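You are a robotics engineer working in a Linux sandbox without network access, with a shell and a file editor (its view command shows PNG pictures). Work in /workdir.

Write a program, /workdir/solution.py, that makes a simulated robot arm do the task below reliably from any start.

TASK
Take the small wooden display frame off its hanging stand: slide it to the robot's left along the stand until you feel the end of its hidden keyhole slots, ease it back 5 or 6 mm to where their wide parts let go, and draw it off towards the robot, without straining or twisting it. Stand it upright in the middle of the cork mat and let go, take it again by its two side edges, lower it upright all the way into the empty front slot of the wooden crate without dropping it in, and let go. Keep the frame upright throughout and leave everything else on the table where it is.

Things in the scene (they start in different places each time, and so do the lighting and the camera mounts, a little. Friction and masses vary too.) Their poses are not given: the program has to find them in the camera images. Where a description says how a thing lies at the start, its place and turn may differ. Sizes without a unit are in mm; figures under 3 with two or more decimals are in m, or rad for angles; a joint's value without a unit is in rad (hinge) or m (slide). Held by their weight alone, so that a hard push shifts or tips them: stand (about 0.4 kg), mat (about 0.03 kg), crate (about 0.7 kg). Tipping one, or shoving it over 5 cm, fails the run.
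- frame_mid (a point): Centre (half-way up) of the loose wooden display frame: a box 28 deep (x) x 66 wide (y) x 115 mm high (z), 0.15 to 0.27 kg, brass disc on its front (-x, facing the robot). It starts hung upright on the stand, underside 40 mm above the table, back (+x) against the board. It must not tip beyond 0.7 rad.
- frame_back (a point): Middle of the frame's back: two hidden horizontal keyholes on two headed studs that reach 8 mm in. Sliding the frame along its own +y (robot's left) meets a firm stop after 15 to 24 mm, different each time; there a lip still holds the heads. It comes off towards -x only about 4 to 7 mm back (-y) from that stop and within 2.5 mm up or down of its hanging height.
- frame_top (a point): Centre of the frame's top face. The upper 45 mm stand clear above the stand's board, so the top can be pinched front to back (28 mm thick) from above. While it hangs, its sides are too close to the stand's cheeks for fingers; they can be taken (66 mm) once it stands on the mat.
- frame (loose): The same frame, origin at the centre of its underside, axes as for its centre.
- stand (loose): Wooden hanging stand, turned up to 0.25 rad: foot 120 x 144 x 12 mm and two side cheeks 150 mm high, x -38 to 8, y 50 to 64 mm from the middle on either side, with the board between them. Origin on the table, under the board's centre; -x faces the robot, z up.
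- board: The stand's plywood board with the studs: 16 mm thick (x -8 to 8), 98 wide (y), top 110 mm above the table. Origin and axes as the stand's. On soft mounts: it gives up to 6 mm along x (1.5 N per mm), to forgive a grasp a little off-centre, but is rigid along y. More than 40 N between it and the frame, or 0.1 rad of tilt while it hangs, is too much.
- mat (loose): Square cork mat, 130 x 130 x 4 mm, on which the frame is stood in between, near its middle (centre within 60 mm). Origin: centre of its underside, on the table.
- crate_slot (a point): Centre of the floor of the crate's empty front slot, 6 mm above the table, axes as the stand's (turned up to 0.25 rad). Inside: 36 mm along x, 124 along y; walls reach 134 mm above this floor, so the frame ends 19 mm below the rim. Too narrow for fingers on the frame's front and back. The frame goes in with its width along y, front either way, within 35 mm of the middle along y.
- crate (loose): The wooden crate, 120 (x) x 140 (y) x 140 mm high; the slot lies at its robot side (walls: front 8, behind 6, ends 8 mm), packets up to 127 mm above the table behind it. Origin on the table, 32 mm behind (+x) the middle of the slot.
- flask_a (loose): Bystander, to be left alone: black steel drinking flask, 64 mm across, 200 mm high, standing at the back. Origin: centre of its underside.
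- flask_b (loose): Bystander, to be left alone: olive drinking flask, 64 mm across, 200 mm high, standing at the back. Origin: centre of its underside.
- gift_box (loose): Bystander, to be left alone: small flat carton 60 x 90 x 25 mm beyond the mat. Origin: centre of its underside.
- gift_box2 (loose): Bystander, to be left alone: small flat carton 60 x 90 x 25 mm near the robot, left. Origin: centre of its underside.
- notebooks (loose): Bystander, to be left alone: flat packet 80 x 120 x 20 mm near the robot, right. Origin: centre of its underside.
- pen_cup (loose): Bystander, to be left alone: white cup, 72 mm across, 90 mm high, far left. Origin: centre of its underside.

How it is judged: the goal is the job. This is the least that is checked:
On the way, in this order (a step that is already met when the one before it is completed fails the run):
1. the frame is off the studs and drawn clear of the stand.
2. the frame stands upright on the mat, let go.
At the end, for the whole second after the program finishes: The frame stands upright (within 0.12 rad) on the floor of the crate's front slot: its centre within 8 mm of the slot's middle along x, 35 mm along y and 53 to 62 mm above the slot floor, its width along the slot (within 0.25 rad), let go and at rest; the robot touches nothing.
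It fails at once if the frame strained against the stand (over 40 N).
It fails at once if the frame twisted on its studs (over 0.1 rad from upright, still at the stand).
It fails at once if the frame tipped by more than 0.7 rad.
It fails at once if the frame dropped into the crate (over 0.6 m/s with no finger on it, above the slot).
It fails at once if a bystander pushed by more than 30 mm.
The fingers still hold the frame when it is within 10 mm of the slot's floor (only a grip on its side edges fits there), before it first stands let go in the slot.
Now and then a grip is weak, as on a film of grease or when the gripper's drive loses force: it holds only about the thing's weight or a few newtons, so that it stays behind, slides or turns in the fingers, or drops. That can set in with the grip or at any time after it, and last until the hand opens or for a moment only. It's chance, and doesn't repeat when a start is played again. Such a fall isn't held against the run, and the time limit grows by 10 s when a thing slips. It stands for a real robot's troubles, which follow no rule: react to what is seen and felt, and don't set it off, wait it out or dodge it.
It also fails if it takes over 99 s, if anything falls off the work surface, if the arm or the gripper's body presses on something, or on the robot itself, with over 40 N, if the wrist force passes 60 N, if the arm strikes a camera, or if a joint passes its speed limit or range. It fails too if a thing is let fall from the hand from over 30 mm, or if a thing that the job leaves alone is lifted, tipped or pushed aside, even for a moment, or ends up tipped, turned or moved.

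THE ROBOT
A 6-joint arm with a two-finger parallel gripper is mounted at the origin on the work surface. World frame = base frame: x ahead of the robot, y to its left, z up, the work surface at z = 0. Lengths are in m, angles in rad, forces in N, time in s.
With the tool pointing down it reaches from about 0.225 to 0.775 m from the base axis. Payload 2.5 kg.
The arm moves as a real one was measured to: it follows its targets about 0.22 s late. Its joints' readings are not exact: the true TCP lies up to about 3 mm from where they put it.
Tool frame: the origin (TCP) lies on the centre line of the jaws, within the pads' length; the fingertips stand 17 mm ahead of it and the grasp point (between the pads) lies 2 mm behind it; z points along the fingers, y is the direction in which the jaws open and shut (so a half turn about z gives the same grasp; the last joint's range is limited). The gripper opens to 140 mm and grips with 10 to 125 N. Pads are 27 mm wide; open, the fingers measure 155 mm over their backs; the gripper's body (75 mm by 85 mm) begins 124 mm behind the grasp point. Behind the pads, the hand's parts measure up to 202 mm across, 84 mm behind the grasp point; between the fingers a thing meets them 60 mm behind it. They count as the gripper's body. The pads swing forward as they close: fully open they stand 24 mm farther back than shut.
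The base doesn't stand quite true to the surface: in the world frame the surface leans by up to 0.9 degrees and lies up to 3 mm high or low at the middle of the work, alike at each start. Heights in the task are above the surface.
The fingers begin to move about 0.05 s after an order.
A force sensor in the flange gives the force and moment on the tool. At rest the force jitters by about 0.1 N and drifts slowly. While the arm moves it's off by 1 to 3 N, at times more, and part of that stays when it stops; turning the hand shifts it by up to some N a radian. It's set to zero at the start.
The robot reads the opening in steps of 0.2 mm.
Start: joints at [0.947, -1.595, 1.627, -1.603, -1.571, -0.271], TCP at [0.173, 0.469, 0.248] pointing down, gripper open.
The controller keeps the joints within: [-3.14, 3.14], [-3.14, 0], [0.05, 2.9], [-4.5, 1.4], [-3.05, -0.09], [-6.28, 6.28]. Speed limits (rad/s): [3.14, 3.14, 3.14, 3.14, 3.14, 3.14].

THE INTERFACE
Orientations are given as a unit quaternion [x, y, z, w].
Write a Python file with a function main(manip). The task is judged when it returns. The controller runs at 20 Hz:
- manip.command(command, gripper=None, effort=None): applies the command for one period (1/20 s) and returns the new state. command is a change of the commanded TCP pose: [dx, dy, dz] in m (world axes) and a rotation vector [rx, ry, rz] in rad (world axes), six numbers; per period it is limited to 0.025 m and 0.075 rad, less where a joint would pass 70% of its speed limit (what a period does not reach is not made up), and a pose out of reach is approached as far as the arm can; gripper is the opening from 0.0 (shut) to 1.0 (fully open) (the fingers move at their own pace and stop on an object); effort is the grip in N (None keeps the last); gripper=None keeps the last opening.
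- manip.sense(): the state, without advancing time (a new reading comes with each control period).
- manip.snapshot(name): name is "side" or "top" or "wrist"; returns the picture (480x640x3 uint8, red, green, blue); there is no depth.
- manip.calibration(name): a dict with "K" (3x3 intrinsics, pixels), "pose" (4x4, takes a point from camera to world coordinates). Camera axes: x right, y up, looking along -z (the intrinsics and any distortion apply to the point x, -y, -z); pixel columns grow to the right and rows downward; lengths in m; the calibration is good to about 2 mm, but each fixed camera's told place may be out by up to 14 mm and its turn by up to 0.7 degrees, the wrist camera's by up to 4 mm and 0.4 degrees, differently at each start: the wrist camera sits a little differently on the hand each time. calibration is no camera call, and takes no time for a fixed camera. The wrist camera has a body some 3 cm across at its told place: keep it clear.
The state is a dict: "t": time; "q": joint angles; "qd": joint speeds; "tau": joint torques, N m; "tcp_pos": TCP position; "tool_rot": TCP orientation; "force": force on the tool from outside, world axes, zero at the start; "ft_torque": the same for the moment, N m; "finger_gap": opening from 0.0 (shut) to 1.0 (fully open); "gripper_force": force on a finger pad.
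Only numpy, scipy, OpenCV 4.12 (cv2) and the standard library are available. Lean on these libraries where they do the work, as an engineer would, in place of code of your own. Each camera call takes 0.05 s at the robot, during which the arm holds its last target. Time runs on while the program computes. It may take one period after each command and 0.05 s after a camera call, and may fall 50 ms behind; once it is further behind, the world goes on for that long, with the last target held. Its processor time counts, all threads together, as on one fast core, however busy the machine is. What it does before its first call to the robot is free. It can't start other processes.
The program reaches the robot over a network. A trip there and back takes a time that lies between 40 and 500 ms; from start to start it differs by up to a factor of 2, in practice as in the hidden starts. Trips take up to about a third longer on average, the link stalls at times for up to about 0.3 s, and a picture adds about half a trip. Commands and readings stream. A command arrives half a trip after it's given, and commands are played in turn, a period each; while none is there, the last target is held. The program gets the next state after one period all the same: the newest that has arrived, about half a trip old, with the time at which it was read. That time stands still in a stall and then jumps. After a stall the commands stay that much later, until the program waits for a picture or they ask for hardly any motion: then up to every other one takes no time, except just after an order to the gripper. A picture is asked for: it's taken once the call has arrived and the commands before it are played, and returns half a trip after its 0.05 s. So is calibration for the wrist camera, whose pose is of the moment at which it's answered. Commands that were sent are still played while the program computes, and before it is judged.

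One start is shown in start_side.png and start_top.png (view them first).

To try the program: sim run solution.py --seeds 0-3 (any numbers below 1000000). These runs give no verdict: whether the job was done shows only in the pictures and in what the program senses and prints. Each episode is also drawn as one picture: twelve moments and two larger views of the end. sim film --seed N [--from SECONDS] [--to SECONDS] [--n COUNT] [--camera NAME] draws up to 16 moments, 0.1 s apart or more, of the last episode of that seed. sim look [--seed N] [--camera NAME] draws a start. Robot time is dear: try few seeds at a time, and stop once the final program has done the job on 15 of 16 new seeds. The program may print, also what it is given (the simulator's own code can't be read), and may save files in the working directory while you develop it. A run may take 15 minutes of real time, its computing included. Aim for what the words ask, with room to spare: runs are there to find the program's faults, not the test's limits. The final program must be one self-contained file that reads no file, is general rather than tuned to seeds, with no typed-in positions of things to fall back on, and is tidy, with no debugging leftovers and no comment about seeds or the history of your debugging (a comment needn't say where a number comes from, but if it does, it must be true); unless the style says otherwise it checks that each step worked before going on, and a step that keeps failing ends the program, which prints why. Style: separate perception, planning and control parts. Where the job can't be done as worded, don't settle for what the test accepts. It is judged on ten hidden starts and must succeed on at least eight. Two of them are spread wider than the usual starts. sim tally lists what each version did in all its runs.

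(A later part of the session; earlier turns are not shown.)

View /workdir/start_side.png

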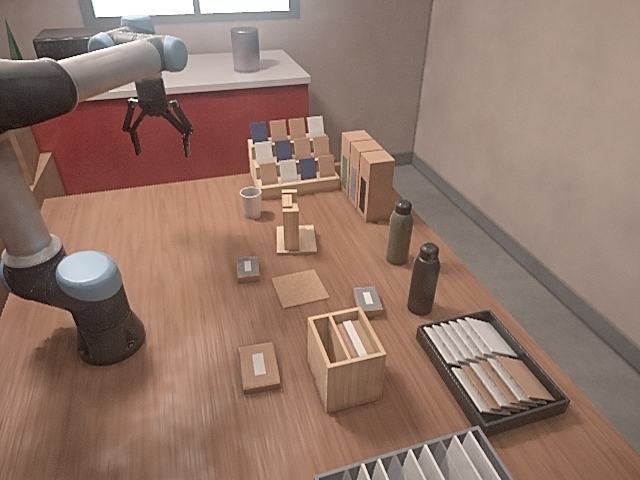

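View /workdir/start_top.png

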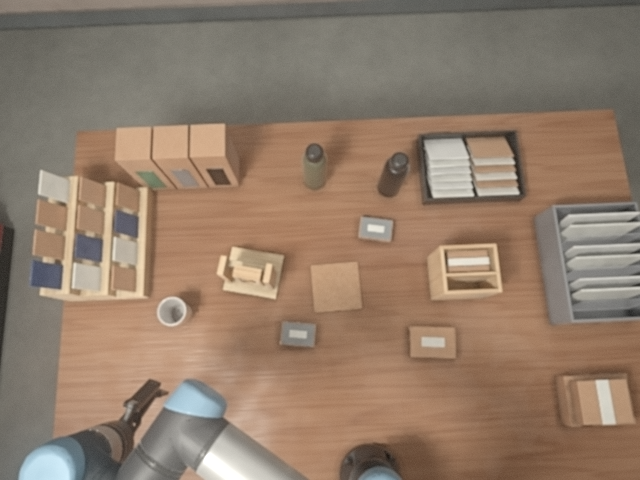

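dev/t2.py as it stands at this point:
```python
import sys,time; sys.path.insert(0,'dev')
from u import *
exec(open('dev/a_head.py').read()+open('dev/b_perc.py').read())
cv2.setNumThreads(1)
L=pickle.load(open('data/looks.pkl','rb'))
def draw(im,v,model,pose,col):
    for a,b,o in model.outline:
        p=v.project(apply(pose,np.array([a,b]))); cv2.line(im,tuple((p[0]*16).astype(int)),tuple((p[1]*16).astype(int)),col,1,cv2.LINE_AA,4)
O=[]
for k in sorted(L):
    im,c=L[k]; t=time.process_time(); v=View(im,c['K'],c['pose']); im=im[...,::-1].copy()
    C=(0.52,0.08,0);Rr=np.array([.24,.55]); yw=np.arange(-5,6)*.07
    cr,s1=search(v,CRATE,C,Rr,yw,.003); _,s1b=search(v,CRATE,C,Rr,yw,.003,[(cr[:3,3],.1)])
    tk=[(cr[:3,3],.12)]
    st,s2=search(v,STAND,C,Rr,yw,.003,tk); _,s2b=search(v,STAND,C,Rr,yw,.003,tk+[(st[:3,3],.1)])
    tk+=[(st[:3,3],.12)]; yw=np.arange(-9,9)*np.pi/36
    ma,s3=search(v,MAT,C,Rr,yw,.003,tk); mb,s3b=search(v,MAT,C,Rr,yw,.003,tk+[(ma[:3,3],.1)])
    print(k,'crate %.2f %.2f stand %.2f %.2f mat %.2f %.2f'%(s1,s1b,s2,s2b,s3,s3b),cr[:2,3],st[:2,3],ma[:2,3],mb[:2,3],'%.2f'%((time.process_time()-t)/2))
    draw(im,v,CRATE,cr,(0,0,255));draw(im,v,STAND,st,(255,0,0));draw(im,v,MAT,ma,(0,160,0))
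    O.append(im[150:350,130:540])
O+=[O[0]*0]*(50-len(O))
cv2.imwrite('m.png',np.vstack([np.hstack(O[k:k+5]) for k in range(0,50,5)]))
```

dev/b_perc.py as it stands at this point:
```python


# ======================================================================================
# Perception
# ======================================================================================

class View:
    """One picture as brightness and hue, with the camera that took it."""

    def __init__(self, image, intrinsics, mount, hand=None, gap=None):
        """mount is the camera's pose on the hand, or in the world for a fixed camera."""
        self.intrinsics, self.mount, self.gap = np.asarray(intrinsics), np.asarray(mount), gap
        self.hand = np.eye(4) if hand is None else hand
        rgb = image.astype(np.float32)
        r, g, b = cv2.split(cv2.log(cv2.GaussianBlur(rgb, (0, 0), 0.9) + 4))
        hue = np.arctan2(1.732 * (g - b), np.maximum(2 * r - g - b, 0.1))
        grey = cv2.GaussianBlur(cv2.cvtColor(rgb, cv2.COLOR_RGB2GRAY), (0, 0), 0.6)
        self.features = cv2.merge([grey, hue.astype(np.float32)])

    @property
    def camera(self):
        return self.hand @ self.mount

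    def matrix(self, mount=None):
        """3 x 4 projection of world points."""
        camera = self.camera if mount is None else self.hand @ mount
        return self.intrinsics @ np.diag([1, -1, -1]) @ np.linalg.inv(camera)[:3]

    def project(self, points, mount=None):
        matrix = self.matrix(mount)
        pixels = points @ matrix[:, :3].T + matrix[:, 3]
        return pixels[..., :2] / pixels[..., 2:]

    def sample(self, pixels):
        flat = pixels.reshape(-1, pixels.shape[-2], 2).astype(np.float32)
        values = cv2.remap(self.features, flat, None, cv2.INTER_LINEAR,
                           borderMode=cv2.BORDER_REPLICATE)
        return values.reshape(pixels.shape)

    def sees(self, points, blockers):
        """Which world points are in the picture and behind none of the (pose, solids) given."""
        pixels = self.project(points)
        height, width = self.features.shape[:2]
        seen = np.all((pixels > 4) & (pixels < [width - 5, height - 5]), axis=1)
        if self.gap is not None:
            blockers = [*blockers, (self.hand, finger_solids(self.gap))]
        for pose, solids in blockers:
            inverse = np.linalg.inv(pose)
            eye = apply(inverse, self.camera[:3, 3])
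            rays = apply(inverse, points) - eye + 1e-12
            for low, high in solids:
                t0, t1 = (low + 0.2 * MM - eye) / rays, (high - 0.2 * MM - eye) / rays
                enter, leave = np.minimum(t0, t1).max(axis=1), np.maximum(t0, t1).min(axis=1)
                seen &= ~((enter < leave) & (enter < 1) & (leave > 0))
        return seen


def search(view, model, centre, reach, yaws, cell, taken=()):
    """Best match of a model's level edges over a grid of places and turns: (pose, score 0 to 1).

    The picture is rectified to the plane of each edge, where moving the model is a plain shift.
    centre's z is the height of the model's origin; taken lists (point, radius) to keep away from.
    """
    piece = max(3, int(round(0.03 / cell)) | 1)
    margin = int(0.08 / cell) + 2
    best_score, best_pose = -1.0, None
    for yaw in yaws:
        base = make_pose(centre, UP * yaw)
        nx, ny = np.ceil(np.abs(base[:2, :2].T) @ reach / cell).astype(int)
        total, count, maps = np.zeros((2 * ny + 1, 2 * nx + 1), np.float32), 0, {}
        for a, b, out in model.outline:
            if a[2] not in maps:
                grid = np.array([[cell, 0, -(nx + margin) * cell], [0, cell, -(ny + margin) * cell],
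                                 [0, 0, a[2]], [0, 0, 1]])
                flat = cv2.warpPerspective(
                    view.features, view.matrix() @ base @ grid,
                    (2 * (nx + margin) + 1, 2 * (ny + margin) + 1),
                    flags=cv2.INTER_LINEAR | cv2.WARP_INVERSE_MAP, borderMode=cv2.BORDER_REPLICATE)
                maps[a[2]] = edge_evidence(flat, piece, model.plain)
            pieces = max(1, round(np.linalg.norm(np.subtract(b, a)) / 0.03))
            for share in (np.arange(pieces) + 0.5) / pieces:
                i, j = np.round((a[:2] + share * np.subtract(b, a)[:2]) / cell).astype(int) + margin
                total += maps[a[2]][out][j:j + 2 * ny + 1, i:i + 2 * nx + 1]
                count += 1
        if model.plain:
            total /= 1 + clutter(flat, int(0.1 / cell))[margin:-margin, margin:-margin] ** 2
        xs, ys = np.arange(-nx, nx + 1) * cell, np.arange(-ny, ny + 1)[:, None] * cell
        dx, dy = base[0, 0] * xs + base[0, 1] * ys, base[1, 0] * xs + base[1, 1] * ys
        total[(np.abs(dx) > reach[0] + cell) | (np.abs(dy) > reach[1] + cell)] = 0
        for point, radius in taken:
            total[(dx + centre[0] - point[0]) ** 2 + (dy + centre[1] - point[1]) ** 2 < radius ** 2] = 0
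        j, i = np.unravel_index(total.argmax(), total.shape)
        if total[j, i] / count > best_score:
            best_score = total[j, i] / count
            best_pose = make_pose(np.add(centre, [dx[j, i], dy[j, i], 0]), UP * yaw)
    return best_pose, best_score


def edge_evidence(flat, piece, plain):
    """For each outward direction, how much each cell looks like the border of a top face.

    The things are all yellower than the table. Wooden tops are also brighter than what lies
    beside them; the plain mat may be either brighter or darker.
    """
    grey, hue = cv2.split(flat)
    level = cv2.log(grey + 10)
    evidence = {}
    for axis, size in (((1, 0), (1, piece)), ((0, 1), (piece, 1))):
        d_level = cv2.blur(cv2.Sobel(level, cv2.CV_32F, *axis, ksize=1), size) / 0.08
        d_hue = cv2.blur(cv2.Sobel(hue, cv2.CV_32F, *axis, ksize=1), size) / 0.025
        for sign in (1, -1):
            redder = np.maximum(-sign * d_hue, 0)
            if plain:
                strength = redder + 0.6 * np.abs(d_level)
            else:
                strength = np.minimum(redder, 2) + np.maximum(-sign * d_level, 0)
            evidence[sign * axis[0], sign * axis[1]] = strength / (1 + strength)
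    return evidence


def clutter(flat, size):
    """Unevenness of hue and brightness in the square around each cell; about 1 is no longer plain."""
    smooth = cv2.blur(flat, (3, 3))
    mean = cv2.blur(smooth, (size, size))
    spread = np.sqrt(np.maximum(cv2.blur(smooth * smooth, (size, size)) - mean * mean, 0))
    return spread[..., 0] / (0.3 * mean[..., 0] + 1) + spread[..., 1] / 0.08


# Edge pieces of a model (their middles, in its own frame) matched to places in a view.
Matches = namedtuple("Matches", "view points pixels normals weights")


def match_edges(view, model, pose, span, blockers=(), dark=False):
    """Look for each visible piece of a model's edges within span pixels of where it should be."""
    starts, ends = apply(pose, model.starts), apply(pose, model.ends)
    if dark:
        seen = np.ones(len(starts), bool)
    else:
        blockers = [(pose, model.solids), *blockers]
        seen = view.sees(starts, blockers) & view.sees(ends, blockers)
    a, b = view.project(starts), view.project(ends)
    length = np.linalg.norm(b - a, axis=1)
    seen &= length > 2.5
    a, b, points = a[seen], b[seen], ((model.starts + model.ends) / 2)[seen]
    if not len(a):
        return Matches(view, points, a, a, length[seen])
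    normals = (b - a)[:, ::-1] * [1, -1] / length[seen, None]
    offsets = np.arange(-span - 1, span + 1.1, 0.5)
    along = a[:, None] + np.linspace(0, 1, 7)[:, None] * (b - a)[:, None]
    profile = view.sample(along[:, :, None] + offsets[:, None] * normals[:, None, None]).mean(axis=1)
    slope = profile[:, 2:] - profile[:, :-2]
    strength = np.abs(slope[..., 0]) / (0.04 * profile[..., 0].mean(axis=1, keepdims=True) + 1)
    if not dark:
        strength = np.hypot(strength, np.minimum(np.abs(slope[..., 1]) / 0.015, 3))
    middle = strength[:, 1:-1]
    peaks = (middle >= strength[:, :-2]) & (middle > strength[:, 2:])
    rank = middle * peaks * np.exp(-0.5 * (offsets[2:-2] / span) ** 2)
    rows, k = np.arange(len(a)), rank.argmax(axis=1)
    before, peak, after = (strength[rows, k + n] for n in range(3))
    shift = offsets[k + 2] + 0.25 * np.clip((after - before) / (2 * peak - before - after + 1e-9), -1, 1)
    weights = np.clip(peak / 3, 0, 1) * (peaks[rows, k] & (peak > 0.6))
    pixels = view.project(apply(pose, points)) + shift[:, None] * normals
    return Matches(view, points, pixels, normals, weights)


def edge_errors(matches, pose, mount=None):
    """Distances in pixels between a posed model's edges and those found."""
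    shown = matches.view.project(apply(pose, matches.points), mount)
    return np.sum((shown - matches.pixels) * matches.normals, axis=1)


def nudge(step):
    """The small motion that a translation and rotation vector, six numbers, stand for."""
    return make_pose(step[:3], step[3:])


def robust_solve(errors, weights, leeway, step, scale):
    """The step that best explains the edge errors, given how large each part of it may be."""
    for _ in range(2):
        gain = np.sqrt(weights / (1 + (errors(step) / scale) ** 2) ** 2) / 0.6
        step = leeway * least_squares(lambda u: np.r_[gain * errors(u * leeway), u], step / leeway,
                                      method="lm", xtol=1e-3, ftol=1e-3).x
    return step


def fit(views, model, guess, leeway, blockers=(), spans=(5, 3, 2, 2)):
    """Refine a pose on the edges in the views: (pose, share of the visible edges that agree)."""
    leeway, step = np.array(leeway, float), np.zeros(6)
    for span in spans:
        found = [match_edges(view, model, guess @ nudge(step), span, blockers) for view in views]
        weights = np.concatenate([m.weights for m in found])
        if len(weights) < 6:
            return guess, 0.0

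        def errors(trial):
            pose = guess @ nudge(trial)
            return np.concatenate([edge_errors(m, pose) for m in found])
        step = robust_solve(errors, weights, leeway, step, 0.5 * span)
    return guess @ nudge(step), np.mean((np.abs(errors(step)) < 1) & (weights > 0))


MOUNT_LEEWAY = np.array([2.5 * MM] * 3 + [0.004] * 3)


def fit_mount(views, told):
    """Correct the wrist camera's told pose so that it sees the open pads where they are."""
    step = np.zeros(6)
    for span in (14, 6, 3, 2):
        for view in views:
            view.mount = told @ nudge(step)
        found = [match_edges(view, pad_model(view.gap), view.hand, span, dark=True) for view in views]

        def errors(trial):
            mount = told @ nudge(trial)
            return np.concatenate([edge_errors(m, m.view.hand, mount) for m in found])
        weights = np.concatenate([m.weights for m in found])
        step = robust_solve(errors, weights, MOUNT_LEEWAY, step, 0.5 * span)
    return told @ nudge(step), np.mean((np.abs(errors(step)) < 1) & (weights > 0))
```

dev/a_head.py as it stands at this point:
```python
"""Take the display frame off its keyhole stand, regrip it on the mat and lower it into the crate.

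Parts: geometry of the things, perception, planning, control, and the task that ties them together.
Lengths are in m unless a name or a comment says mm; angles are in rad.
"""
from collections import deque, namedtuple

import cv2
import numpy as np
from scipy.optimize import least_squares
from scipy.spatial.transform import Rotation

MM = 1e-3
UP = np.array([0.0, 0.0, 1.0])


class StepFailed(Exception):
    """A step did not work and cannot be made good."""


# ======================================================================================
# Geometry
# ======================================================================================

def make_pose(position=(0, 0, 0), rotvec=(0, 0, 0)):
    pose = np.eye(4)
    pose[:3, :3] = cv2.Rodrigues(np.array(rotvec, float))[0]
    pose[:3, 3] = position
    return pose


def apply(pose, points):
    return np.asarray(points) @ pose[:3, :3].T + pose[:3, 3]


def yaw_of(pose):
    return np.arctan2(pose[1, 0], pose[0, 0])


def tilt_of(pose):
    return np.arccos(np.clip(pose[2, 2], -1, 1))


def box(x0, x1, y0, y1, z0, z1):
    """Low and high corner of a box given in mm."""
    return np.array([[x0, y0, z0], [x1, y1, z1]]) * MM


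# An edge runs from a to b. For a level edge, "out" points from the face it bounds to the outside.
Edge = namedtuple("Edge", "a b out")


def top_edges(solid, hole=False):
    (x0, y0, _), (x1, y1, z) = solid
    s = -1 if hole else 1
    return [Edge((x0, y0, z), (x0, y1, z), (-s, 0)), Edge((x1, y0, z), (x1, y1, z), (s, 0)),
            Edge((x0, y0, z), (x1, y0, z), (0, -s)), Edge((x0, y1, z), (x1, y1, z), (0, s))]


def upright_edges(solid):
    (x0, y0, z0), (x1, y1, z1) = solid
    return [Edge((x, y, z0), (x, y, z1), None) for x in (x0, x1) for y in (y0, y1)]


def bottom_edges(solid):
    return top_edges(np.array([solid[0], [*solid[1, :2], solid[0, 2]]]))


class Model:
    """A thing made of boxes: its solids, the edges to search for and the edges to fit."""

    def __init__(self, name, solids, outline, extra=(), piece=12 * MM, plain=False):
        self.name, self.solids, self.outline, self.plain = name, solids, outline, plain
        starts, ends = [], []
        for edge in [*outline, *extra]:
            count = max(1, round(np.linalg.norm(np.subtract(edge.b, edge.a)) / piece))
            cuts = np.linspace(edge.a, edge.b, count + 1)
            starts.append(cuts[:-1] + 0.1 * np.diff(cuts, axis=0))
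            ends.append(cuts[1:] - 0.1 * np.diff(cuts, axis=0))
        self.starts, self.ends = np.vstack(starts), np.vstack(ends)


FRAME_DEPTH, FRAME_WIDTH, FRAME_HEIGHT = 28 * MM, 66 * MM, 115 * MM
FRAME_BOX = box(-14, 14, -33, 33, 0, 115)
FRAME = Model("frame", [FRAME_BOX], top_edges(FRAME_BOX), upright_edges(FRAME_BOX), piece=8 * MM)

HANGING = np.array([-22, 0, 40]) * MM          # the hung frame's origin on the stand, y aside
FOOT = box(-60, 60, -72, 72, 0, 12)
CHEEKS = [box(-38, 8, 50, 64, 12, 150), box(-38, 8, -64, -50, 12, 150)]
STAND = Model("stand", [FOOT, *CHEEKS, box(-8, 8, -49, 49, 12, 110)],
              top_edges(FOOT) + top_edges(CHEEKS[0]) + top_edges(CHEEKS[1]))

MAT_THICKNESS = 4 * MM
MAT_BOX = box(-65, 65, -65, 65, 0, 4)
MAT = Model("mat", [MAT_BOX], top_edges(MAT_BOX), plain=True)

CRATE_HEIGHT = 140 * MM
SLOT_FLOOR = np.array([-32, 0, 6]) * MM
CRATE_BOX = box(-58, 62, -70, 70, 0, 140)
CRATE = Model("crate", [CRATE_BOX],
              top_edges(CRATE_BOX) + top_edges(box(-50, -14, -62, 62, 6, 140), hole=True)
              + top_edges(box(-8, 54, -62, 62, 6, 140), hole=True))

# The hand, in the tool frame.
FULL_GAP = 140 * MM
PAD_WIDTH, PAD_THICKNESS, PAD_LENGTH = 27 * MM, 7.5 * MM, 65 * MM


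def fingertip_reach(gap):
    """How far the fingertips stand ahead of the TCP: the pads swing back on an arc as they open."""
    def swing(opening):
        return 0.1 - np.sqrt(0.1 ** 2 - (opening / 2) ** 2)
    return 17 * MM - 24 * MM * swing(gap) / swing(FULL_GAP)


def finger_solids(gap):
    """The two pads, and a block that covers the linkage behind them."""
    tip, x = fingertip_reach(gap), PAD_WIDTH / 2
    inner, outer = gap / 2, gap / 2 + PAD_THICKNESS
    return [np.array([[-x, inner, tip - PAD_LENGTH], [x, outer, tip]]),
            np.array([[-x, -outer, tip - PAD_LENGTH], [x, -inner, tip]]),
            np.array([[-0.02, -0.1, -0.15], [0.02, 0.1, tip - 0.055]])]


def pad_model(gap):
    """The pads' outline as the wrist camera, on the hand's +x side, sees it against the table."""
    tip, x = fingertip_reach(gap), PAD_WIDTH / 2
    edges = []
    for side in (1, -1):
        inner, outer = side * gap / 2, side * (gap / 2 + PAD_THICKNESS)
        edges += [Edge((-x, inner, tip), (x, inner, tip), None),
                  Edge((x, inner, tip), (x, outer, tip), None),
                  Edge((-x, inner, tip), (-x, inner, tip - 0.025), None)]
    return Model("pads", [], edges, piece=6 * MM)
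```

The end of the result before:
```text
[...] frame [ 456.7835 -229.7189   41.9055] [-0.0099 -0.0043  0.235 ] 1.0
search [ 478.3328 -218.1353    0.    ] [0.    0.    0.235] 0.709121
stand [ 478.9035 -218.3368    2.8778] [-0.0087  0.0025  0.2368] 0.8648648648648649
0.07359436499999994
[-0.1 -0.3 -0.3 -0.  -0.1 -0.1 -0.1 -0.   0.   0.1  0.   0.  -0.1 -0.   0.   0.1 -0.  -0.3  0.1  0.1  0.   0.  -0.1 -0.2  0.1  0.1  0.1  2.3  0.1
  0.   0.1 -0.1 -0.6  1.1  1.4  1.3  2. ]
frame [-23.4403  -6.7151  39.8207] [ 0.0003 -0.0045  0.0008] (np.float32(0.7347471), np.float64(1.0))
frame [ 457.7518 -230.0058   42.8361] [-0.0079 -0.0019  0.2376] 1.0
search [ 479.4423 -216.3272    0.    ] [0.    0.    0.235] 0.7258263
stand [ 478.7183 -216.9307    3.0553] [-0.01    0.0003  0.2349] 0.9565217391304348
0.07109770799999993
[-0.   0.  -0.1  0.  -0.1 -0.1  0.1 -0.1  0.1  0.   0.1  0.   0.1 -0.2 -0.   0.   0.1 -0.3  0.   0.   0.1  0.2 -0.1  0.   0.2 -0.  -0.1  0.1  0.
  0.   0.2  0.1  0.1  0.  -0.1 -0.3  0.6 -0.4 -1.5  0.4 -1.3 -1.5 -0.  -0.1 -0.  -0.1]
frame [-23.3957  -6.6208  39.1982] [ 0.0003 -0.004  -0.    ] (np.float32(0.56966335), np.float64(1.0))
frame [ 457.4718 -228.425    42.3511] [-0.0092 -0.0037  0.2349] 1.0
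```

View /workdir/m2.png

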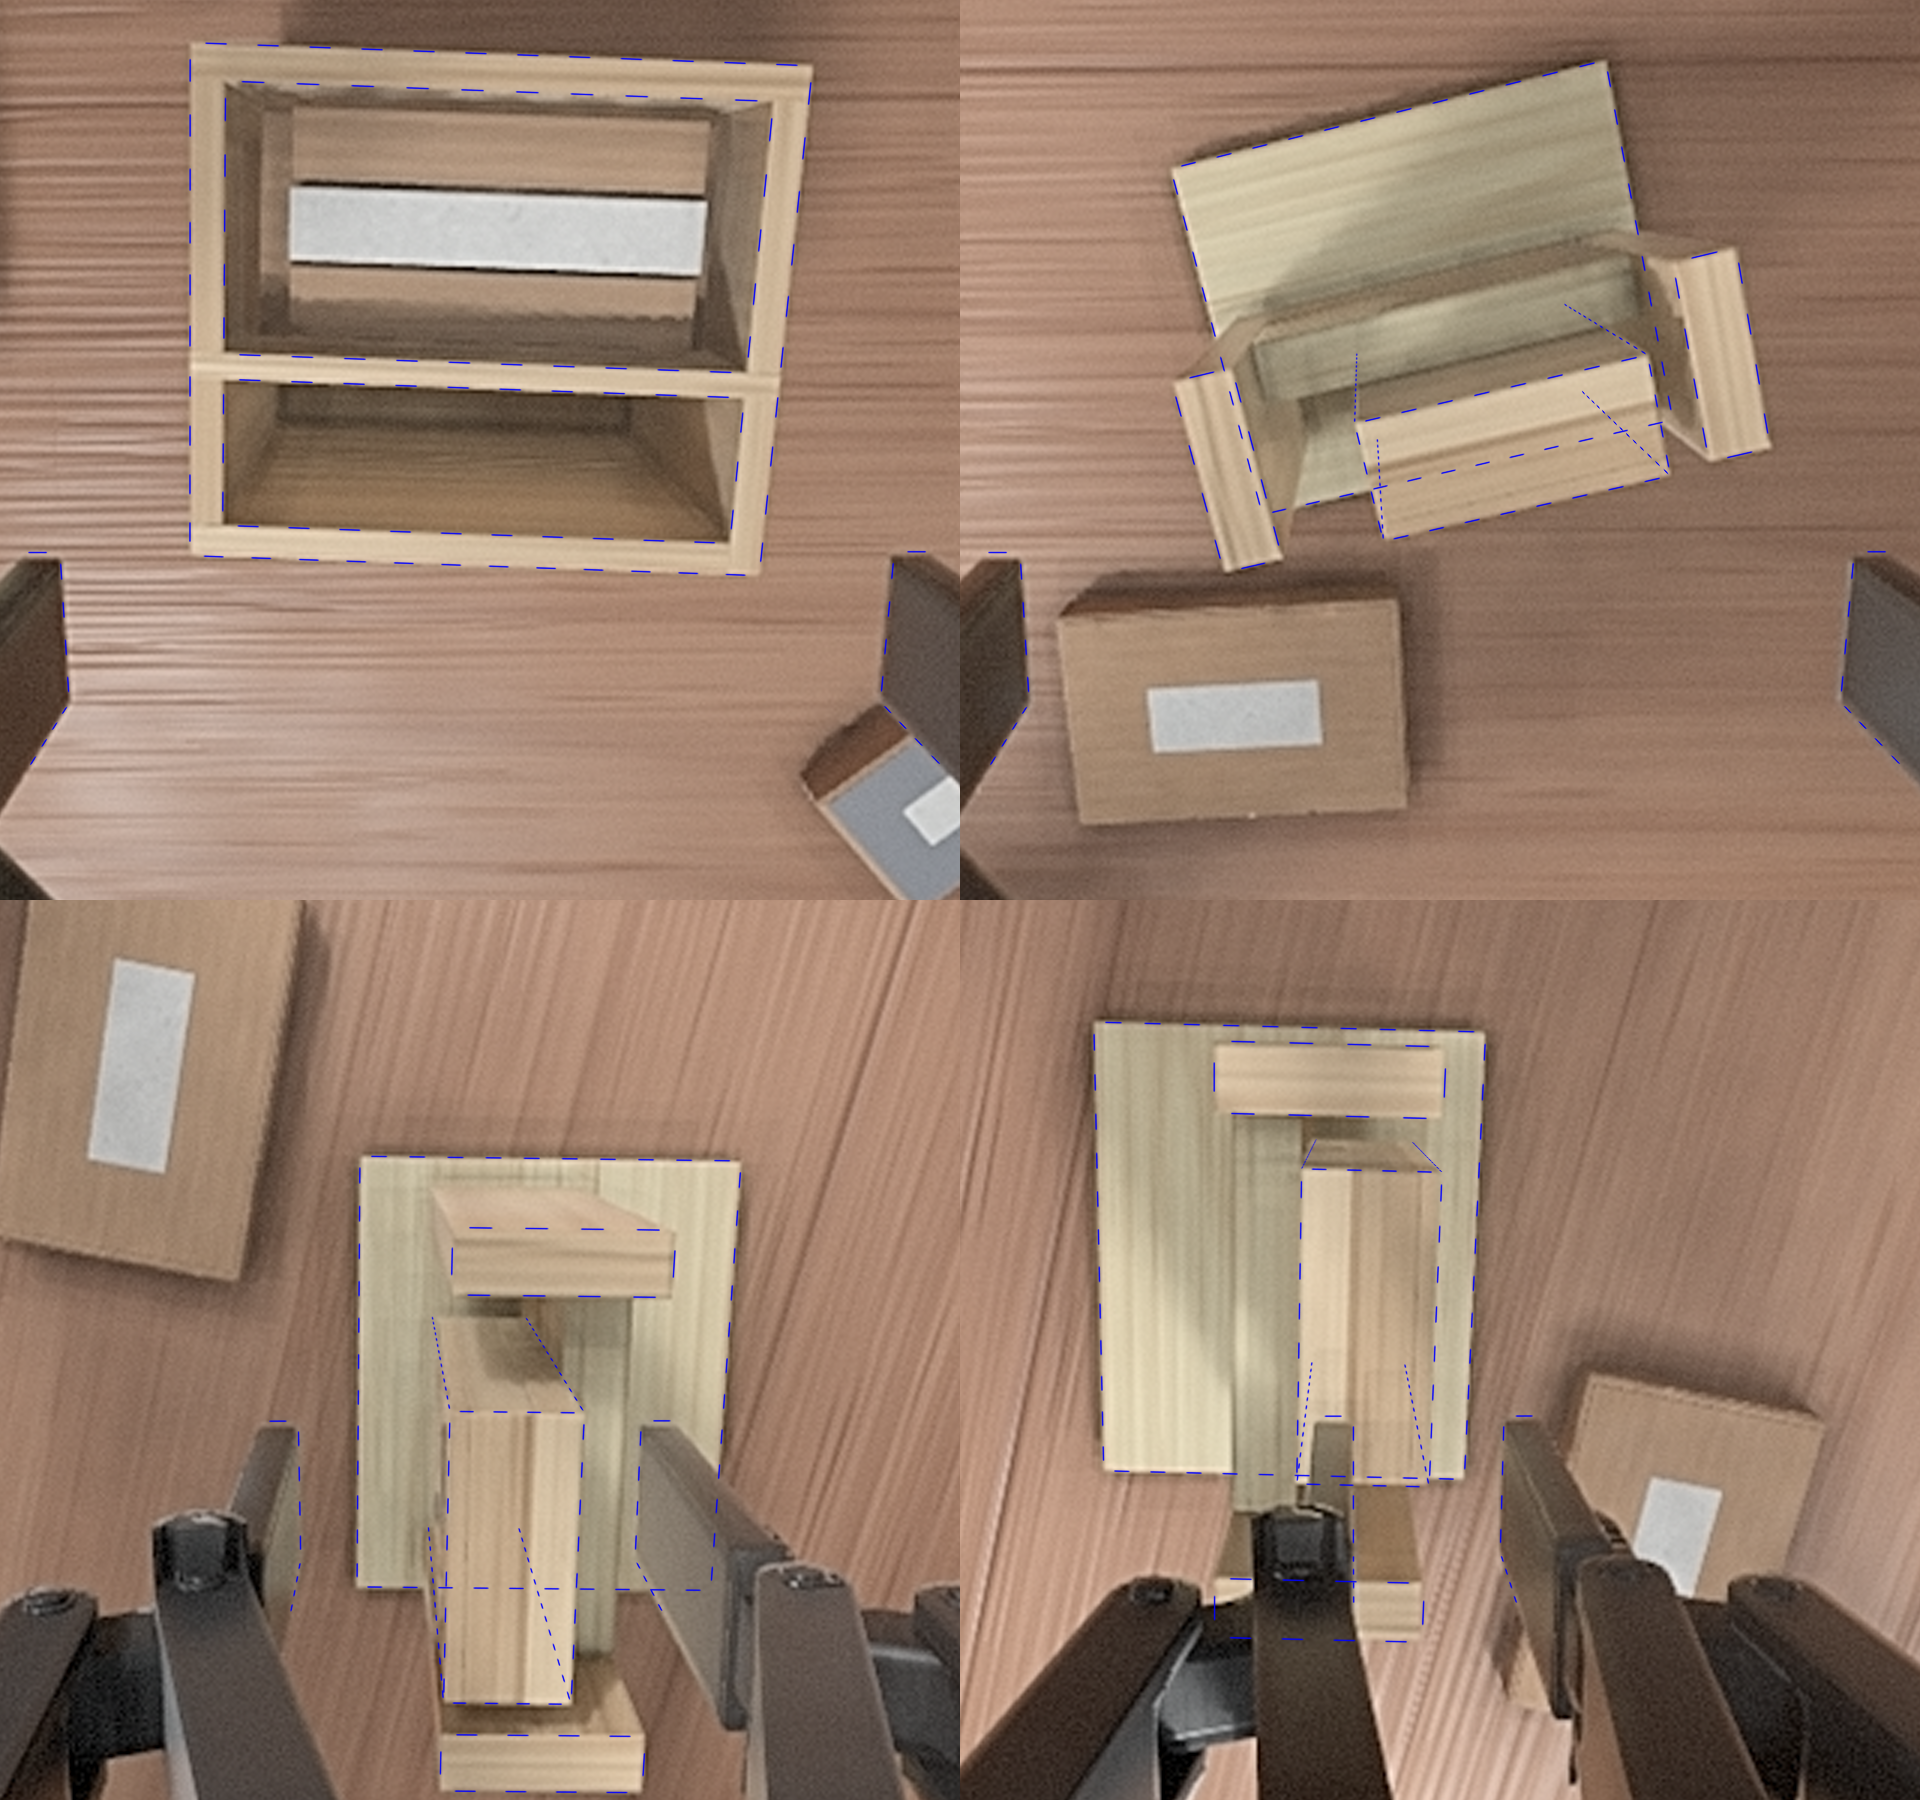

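```bash
cd /workdir; python3 - <<'E'
s=open('dev/b_perc.py').read()
a=s.index("def clutter"); b=s.index("# Edge pieces of a model")
s=s[:a]+'''def clutter(flat, size):
    """Mean change of brightness and hue in the square around each cell; 1 is no longer plain."""
    grey, hue = cv2.split(cv2.blur(flat, (size // 10, size // 10)))
    kernel = np.ones((size // 10, size // 10), np.uint8)
    change = (cv2.morphologyEx(cv2.log(grey + 10), cv2.MORPH_GRADIENT, kernel) / 0.1
              + cv2.morphologyEx(hue, cv2.MORPH_GRADIENT, kernel) / 0.04)
    return cv2.blur(change, (size, size))


'''+s[b:]
open('dev/b_perc.py','w').write(s)
s=open('dev/a_head.py').read()
s=s.replace('''against the table."""
    tip, x = fingertip_reach(gap), PAD_WIDTH / 2
''','''against the table."""
    tip, x = fingertip_reach(gap), PAD_WIDTH / 2 - 0.4 * MM    # they look a little narrower
''')
open('dev/a_head.py','w').write(s)
E
python3 dev/t2.py | cut -d' ' -f1,8-10,11- | sed 's/\[[^]]*\] \[[^]]*\] //'; python3 dev/t3.py | grep -E '^(frame|stand|crate|mat|\[ 1\.)'
```

```text
1 mat 0.67 0.35 [0.5908 0.0979] [ 0.758 -0.128] 0.72
2 mat 0.46 0.39 [0.5741 0.0634] [0.7   0.491] 0.59
3 mat 0.40 0.37 [0.5249 0.073 ] [ 0.601 -0.424] 0.58
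4 mat 0.56 0.33 [0.4799 0.0117] [ 0.631  -0.3752] 0.58
5 mat 0.65 0.35 [0.5627 0.0522] [0.6836 0.5051] 0.58
6 mat 0.57 0.31 [ 0.6357 -0.0267] [ 0.76  -0.265] 0.58
10 mat 0.65 0.38 [ 0.4135 -0.0231] [ 0.761  -0.2633] 0.60
11 mat 0.55 0.42 [0.4679 0.0435] [ 0.7608 -0.2633] 0.59
12 mat 0.56 0.34 [0.463  0.0578] [0.302  0.4454] 0.59
13 mat 0.65 0.36 [ 0.5247 -0.0379] [0.706 0.491] 0.59
14 mat 0.64 0.35 [ 0.5505 -0.0831] [ 0.7421 -0.1115] 0.60
15 mat 0.51 0.40 [0.6287 0.0621] [ 0.4689 -0.4004] 0.77
16 mat 0.50 0.32 [ 0.4299 -0.0205] [ 0.622 -0.382] 0.85
17 mat 0.61 0.34 [0.604 0.008] [ 0.622 -0.409] 0.75
18 mat 0.46 0.34 [0.4721 0.0149] [0.508 0.41 ] 0.60
19 mat 0.60 0.36 [0.496  0.0367] [ 0.6359 -0.3849] 0.67
20 mat 0.57 0.34 [ 0.567  -0.0785] [ 0.622 -0.4  ] 0.66
21 mat 0.54 0.34 [0.478 0.158] [ 0.7603 -0.1242] 0.65
22 mat 0.69 0.36 [0.4582 0.0294] [0.4394 0.1572] 0.73
23 mat 0.68 0.32 [ 0.5353 -0.0207] [0.282 0.514] 0.64
24 mat 0.57 0.39 [0.565 0.14 ] [0.703 0.494] 0.64
25 mat 0.42 0.34 [ 0.4141 -0.0971] [0.2985 0.5219] 0.67
26 mat 0.43 0.32 [0.4215 0.1205] [ 0.634 -0.418] 0.62
27 mat 0.67 0.35 [ 0.4939 -0.0009] [0.2999 0.4387] 0.64
28 mat 0.64 0.29 [ 0.5576 -0.0598] [0.6593 0.1824] 0.61
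29 mat 0.56 0.37 [ 0.5073 -0.0418] [ 0.61  -0.406] 0.62
30 mat 0.54 0.35 [0.5512 0.1348] [ 0.619 -0.376] 0.61
31 mat 0.65 0.32 [0.4598 0.0461] [0.4295 0.1813] 0.74
32 mat 0.67 0.37 [0.4629 0.0176] [0.7   0.491] 0.60
33 mat 0.53 0.31 [ 0.5448 -0.0155] [ 0.6211 -0.4167] 0.61
34 mat 0.57 0.32 [0.4365 0.0366] [ 0.4372 -0.385 ] 0.67
35 mat 0.53 0.31 [ 0.5556 -0.0365] [ 0.7614 -0.2693] 0.59
36 mat 0.63 0.35 [ 0.4906 -0.0001] [ 0.5966 -0.4061] 0.58
37 mat 0.49 0.35 [ 0.433 -0.034] [0.2882 0.5064] 0.58
38 mat 0.58 0.37 [ 0.4461 -0.0879] [0.2926 0.5236] 0.59
39 mat 0.60 0.35 [0.4275 0.055 ] [ 0.316 -0.073] 0.60
40 mat 0.61 0.35 [ 0.4898 -0.022 ] [ 0.76  -0.268] 0.58
41 mat 0.67 0.35 [0.469 0.071] [0.2992 0.526 ] 0.58
42 mat 0.46 0.33 [0.5026 0.0847] [ 0.5909 -0.27  ] 0.60
43 mat 0.60 0.41 [0.4937 0.0854] [ 0.761  -0.2633] 0.59
44 mat 0.55 0.31 [ 0.4617 -0.0354] [0.2796 0.5205] 0.62
45 mat 0.66 0.36 [0.4537 0.1087] [ 0.754 -0.127] 0.60
46 mat 0.66 0.32 [0.5066 0.0649] [ 0.7564 -0.1229] 0.71
47 mat 0.59 0.32 [0.413  0.1342] [ 0.3761 -0.2439] 0.64
48 mat 0.56 0.36 [0.4551 0.1126] [0.5284 0.4858] 0.62
49 mat 0.59 0.37 [0.5328 0.0275] [0.3046 0.4898] 0.64
[ 1.9244  1.6608 -1.7765] [ 0.0016 -0.0013 -0.0015] 1.0 0.04981281100000001
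[ 1.8561  1.6377 -2.5185] [ 0.0013 -0.0009 -0.0017] 1.0 0.04170537699999999
[ 1.7855  1.664  -2.6125] [ 0.0015 -0.001  -0.0007] 1.0 0.031124863000000058
[ 1.978   1.6237 -2.4117] [ 0.0017 -0.0005 -0.0015] 1.0 0.055542846999999895
crate [490.6264 401.2256  -4.1343] [-0.0035  0.002  -0.0373] 0.95
mat [603.9956  80.1993  -5.3372] [-0.0007 -0.0013 -0.081 ] 1.0
stand [ 478.2892 -217.8917    2.2207] [-0.0105  0.0003  0.2342] 0.94
frame [-23.3299  -6.9877  39.5811] [ 0.0003 -0.0049 -0.0003] (np.float32(0.8373208), np.float64(1.0))
frame [ 457.1823 -229.6896   41.9081] [-0.0096 -0.0045  0.2339] 1.0
stand [ 478.7342 -217.9837    2.8651] [-0.0087  0.0029  0.2357] 0.8648648648648649
frame [-23.4589  -6.6433  40.0387] [ 0.0005 -0.0047  0.0007] (np.float32(0.73333234), np.float64(0.9166666666666666))
frame [ 457.5497 -229.5635   43.0482] [-0.0077 -0.0017  0.2365] 0.9166666666666666
stand [ 478.8807 -217.3691    3.0067] [-0.0106 -0.0002  0.2335] 0.9361702127659575
frame [-23.4035  -6.6992  39.2008] [ 0.0004 -0.0041  0.0001] (np.float32(0.56742173), np.float64(1.0))
frame [ 457.6062 -228.888    42.3006] [-0.0098 -0.0042  0.2336] 1.0
```

```bash
cd /workdir; cat > dev/d_ctrl.py <<'E'


# ======================================================================================
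# Control
# ======================================================================================

PERIOD = 0.05
MAX_TURN_RATE = 1.3
FORCE_LIMIT = 25.0      # N beyond the reading at the start of a move: something has been hit


class Arm:
    """Streams poses to the robot and keeps track of what it was told and what it reports."""

    def __init__(self, manip):
        self.manip = manip
        self.state = manip.sense()
        self.target = self.pose
        self.recent = deque([self.state], maxlen=12)

    @property
    def pose(self):
        return make_pose(self.state["tcp_pos"], Rotation.from_quat(self.state["tool_rot"]).as_rotvec())

    @property
    def gap(self):
        return self.state["finger_gap"] * FULL_GAP

    def force(self, samples=1):
        return np.mean([state["force"] for state in list(self.recent)[-samples:]], axis=0)

    def step(self, target=None, gap=None, effort=None):
        """One control period. Returns whether it brought a new reading."""
        target = self.target if target is None else target
        turn = cv2.Rodrigues(target[:3, :3] @ self.target[:3, :3].T)[0].ravel()
        if not turn.any():
            turn = Rotation.from_matrix(target[:3, :3] @ self.target[:3, :3].T).as_rotvec()
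        self.state = self.manip.command(np.r_[target[:3, 3] - self.target[:3, 3], turn],
                                        gripper=None if gap is None else gap / FULL_GAP, effort=effort)
        self.target = target
        fresh = self.state["t"] > self.recent[-1]["t"]
        if fresh:
            self.recent.append(self.state)
        return fresh

    def wait(self, readings):
        while readings > 0:
            readings -= self.step()

    def follow(self, path, stop=None):
        """Stream a list of poses; returns True if stop() ended it early."""
        for pose in path:
            if self.step(pose) and stop is not None and stop():
                return True
        return False

    def settle(self, stop=None, tolerance=0.3 * MM):
        """Wait until the arm has caught up with its target; returns True if stop() came first."""
        for _ in range(50):
            if self.step() and stop is not None and stop():
                return True
            error = np.linalg.inv(self.target) @ self.pose
            if (np.linalg.norm(error[:3, 3]) < tolerance and np.abs(self.state["qd"]).max() < 0.02
                    and np.abs(error[:3, :3] - np.eye(3)).max() < 0.003):
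                return False
        self.target = self.pose
        return False
E
cat > dev/c_plan.py <<'E'


# ======================================================================================
# Planning
# ======================================================================================

def hand_on(pose, offset, turn=0.0):
    """The hand pointing down a thing's z axis, with its TCP at offset; unturned, its jaws lie along y."""
    return pose @ make_pose(offset, UP * turn) @ np.diag([1.0, -1.0, -1.0, 1.0])


def shifted(pose, shift):
    moved = pose.copy()
    moved[:3, 3] += shift
    return moved


def timed_path(start, goal, speed, via=(), accel=0.8):
    """One pose per period from start to goal, by way of the via points, easing in and out."""
    points = np.array([start[:3, 3], *via, goal[:3, 3]])
    marks = np.r_[0, np.cumsum(np.linalg.norm(np.diff(points, axis=0), axis=1) + 1e-9)]
    turn = Rotation.from_matrix(goal[:3, :3] @ start[:3, :3].T).as_rotvec()
    cruise = max(marks[-1] / speed, np.linalg.norm(turn) / MAX_TURN_RATE, PERIOD)
    ramp = max(min(speed / accel, np.sqrt(marks[-1] / accel)), min(np.linalg.norm(turn), 0.3))
    ramp_steps = max(1, int(np.ceil(ramp / PERIOD)))
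    steps = max(int(np.ceil(cruise / PERIOD)), ramp_steps)
    shares = np.r_[np.zeros(ramp_steps - 1), np.arange(1, steps + 1) / steps, np.ones(ramp_steps - 1)]
    track = np.column_stack([*(np.interp(shares * marks[-1], marks, axis) for axis in points.T), shares])
    track = np.column_stack([np.convolve(c, np.ones(ramp_steps) / ramp_steps, "valid") for c in track.T])
    return [make_pose(row[:3], row[3] * turn) @ shifted(start, -start[:3, 3]) for row in track]
E
cat > dev/rec.py <<'E'


import pickle as _pk, time as _tm, traceback as _tb
np.set_printoptions(precision=4, suppress=True, linewidth=150)
class _Rec:
    def __init__(s,m): s.m=m; s.log=[]; s.pics=[]; s.cal={}
    def sense(s): return s.m.sense()
    def command(s,c,gripper=None,effort=None):
        st=s.m.command(c,gripper=gripper,effort=effort); s.log.append((np.array(c),gripper,st)); return st
    def snapshot(s,n):
        im=s.m.snapshot(n); s.pics.append((n,im,s.m.sense())); return im
    def calibration(s,n):
        c=s.m.calibration(n); s.cal[n]=(c,s.m.sense()); return c
_main=main
def main(manip):
    r=_Rec(manip)
    try: _main(r)
    except Exception: print(_tb.format_exc())
    name='/workdir/data/run_%d.pkl'%(_tm.time()*10%1e7)
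    print('end t=%.1f'%manip.sense()['t'],name)
    _pk.dump(dict(log=r.log,pics=r.pics,cal=r.cal),open(name,'wb'))
E
cat > dev/x1.py <<'E'
def main(m):
    arm=Arm(m); c=m.calibration('wrist'); told=np.linalg.inv(arm.pose)@c['pose']; K=c['K']
    def go(p,v=.35,via=()): arm.follow(timed_path(arm.target,p,v,via)); arm.settle()
    def view(M): return View(m.snapshot('wrist'),K,M,arm.pose,arm.gap)
    def rep(n,p,q=0): print('%.1f'%arm.state['t'],n,p[:3,3]*1e3,Rotation.from_matrix(p[:3,:3]).as_rotvec(),q)
    ct=m.calibration('top'); v=View(m.snapshot('top'),ct['K'],ct['pose'])
    st,s=search(v,STAND,(.52,.08,0),np.array([.24,.55]),np.arange(-5,6)*.07,.003)
    go(hand_on(st,(-.022,0,.22),np.pi/2)); v=view(told); M,q=fit_mount([v],told); v.mount=M; rep('mount',np.linalg.inv(told)@M,q)
    LW=[.005,.005,.005,.01,.01,.03]
    p,s=search(v,STAND,st[:3,3],np.array([.04,.04]),yaw_of(st)+np.arange(-4,5)*.025,.0015)
    p,q=fit([v],STAND,p,LW); rep('stand',p,(s,q))
    g=p@make_pose(HANGING); f,s=search(v,FRAME,g[:3,3],np.array([.006,.018]),[yaw_of(g)],.001)
    y=apply(np.linalg.inv(g),f[:3,3])[1]; f,q=fit([v],FRAME,g@make_pose((0,y,0)),[.001,.003,.001,.005,.005,.005],[(p,STAND.solids)],(3,2,2)); rep('frame',np.linalg.inv(p)@f,(s,q))
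    top=apply(np.linalg.inv(p),apply(f,(0,0,.1)))
    G=hand_on(p,(top[0],top[1],.155-.030+fingertip_reach(.028)),np.pi/2)
    arm.step(gap=.055); go(shifted(G,(0,0,.05)),.15); go(G,.08); arm.wait(6); view(M)
    print(arm.state['t'],arm.force(5))
    for gp in np.linspace(.05,.024,8): arm.step(gap=gp,effort=50)
    arm.step(gap=0); arm.wait(20); print(arm.state['t'],arm.force(5),arm.gap,arm.state['gripper_force']); view(M)
    X,Y=p[:3,0],p[:3,1]
    go(shifted(G,Y*.027),.005); arm.wait(10); view(M)
    go(shifted(G,Y*.0215),.005); arm.wait(10); view(M)
    go(shifted(arm.target,-X*.004),.004); arm.wait(10); view(M)
    print(arm.state['t'],arm.force(5))
    go(shifted(arm.target,-X*.008),.008); arm.wait(10); view(M)
    print(arm.state['t'],arm.force(5))
E
cat dev/a_head.py dev/b_perc.py dev/c_plan.py dev/d_ctrl.py dev/x1.py dev/rec.py > dev/try.py; sim run dev/try.py --seeds 2-3
```

```text
seed 2: ran (24.2 s, 0.34 s of it while the program computed)
  peaks (forces smoothed over 0.04 s; joint_speed as a share of its limit): {'wrist_N': 2.99, 'joint_speed': 0.22}
  printed:
    2.7 mount [-1.0141  2.608  -0.5367] [0.0018 0.0018 0.0027] 0.9444444444444444
    2.7 stand [545.3006 328.5068  -1.7366] [-0.0063 -0.0007 -0.1968] (np.float32(0.73466235), np.float64(0.9583333333333334))
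    2.7 frame [-23.082   -8.464   39.8556] [ 0.0001 -0.0031  0.0005] (np.float32(0.54569274), np.float64(0.9375))
    5.75 [-0.2182  0.1276  0.5932]
    7.425 [-0.7275 -0.4565  3.0603] 0.02635 48.80092263221741
    20.45 [ 0.3451  0.248  -2.6398]
    22.625 [ 0.7289 -0.474  -2.2936]
    end t=22.9 /workdir/data/run_2180106.pkl
seed 3: ran (23.72 s, 0.36 s of it while the program computed)
  peaks (forces smoothed over 0.04 s; joint_speed as a share of its limit): {'wrist_N': 2.7, 'joint_speed': 0.35}
  printed:
    4.0 mount [0.7949 1.2363 2.014 ] [ 0.0005 -0.0014 -0.004 ] 0.7222222222222222
    4.0 stand [ 600.7969 -234.9502    8.5393] [0.0114 0.0046 0.0477] (np.float32(0.6740011), np.float64(0.9375))
    4.0 frame [-23.9503  -6.7807  39.8949] [-0.0005 -0.004  -0.0004] (np.float32(0.7489136), np.float64(1.0))
    7.0333 [-0.9043  0.5248  0.3604]
    8.725 [-1.1997  0.5649  2.4593] 0.02604 48.68788182735443
    19.9333 [-0.449   0.0382 -2.5904]
    22.125 [-0.2095 -0.0128 -2.5452]
    end t=22.4 /workdir/data/run_2180097.pkl
seed 2 drawn, picture: /workdir/pics/film_4_2.png
seed 3 drawn, picture: /workdir/pics/film_4_3.png
2 run
```

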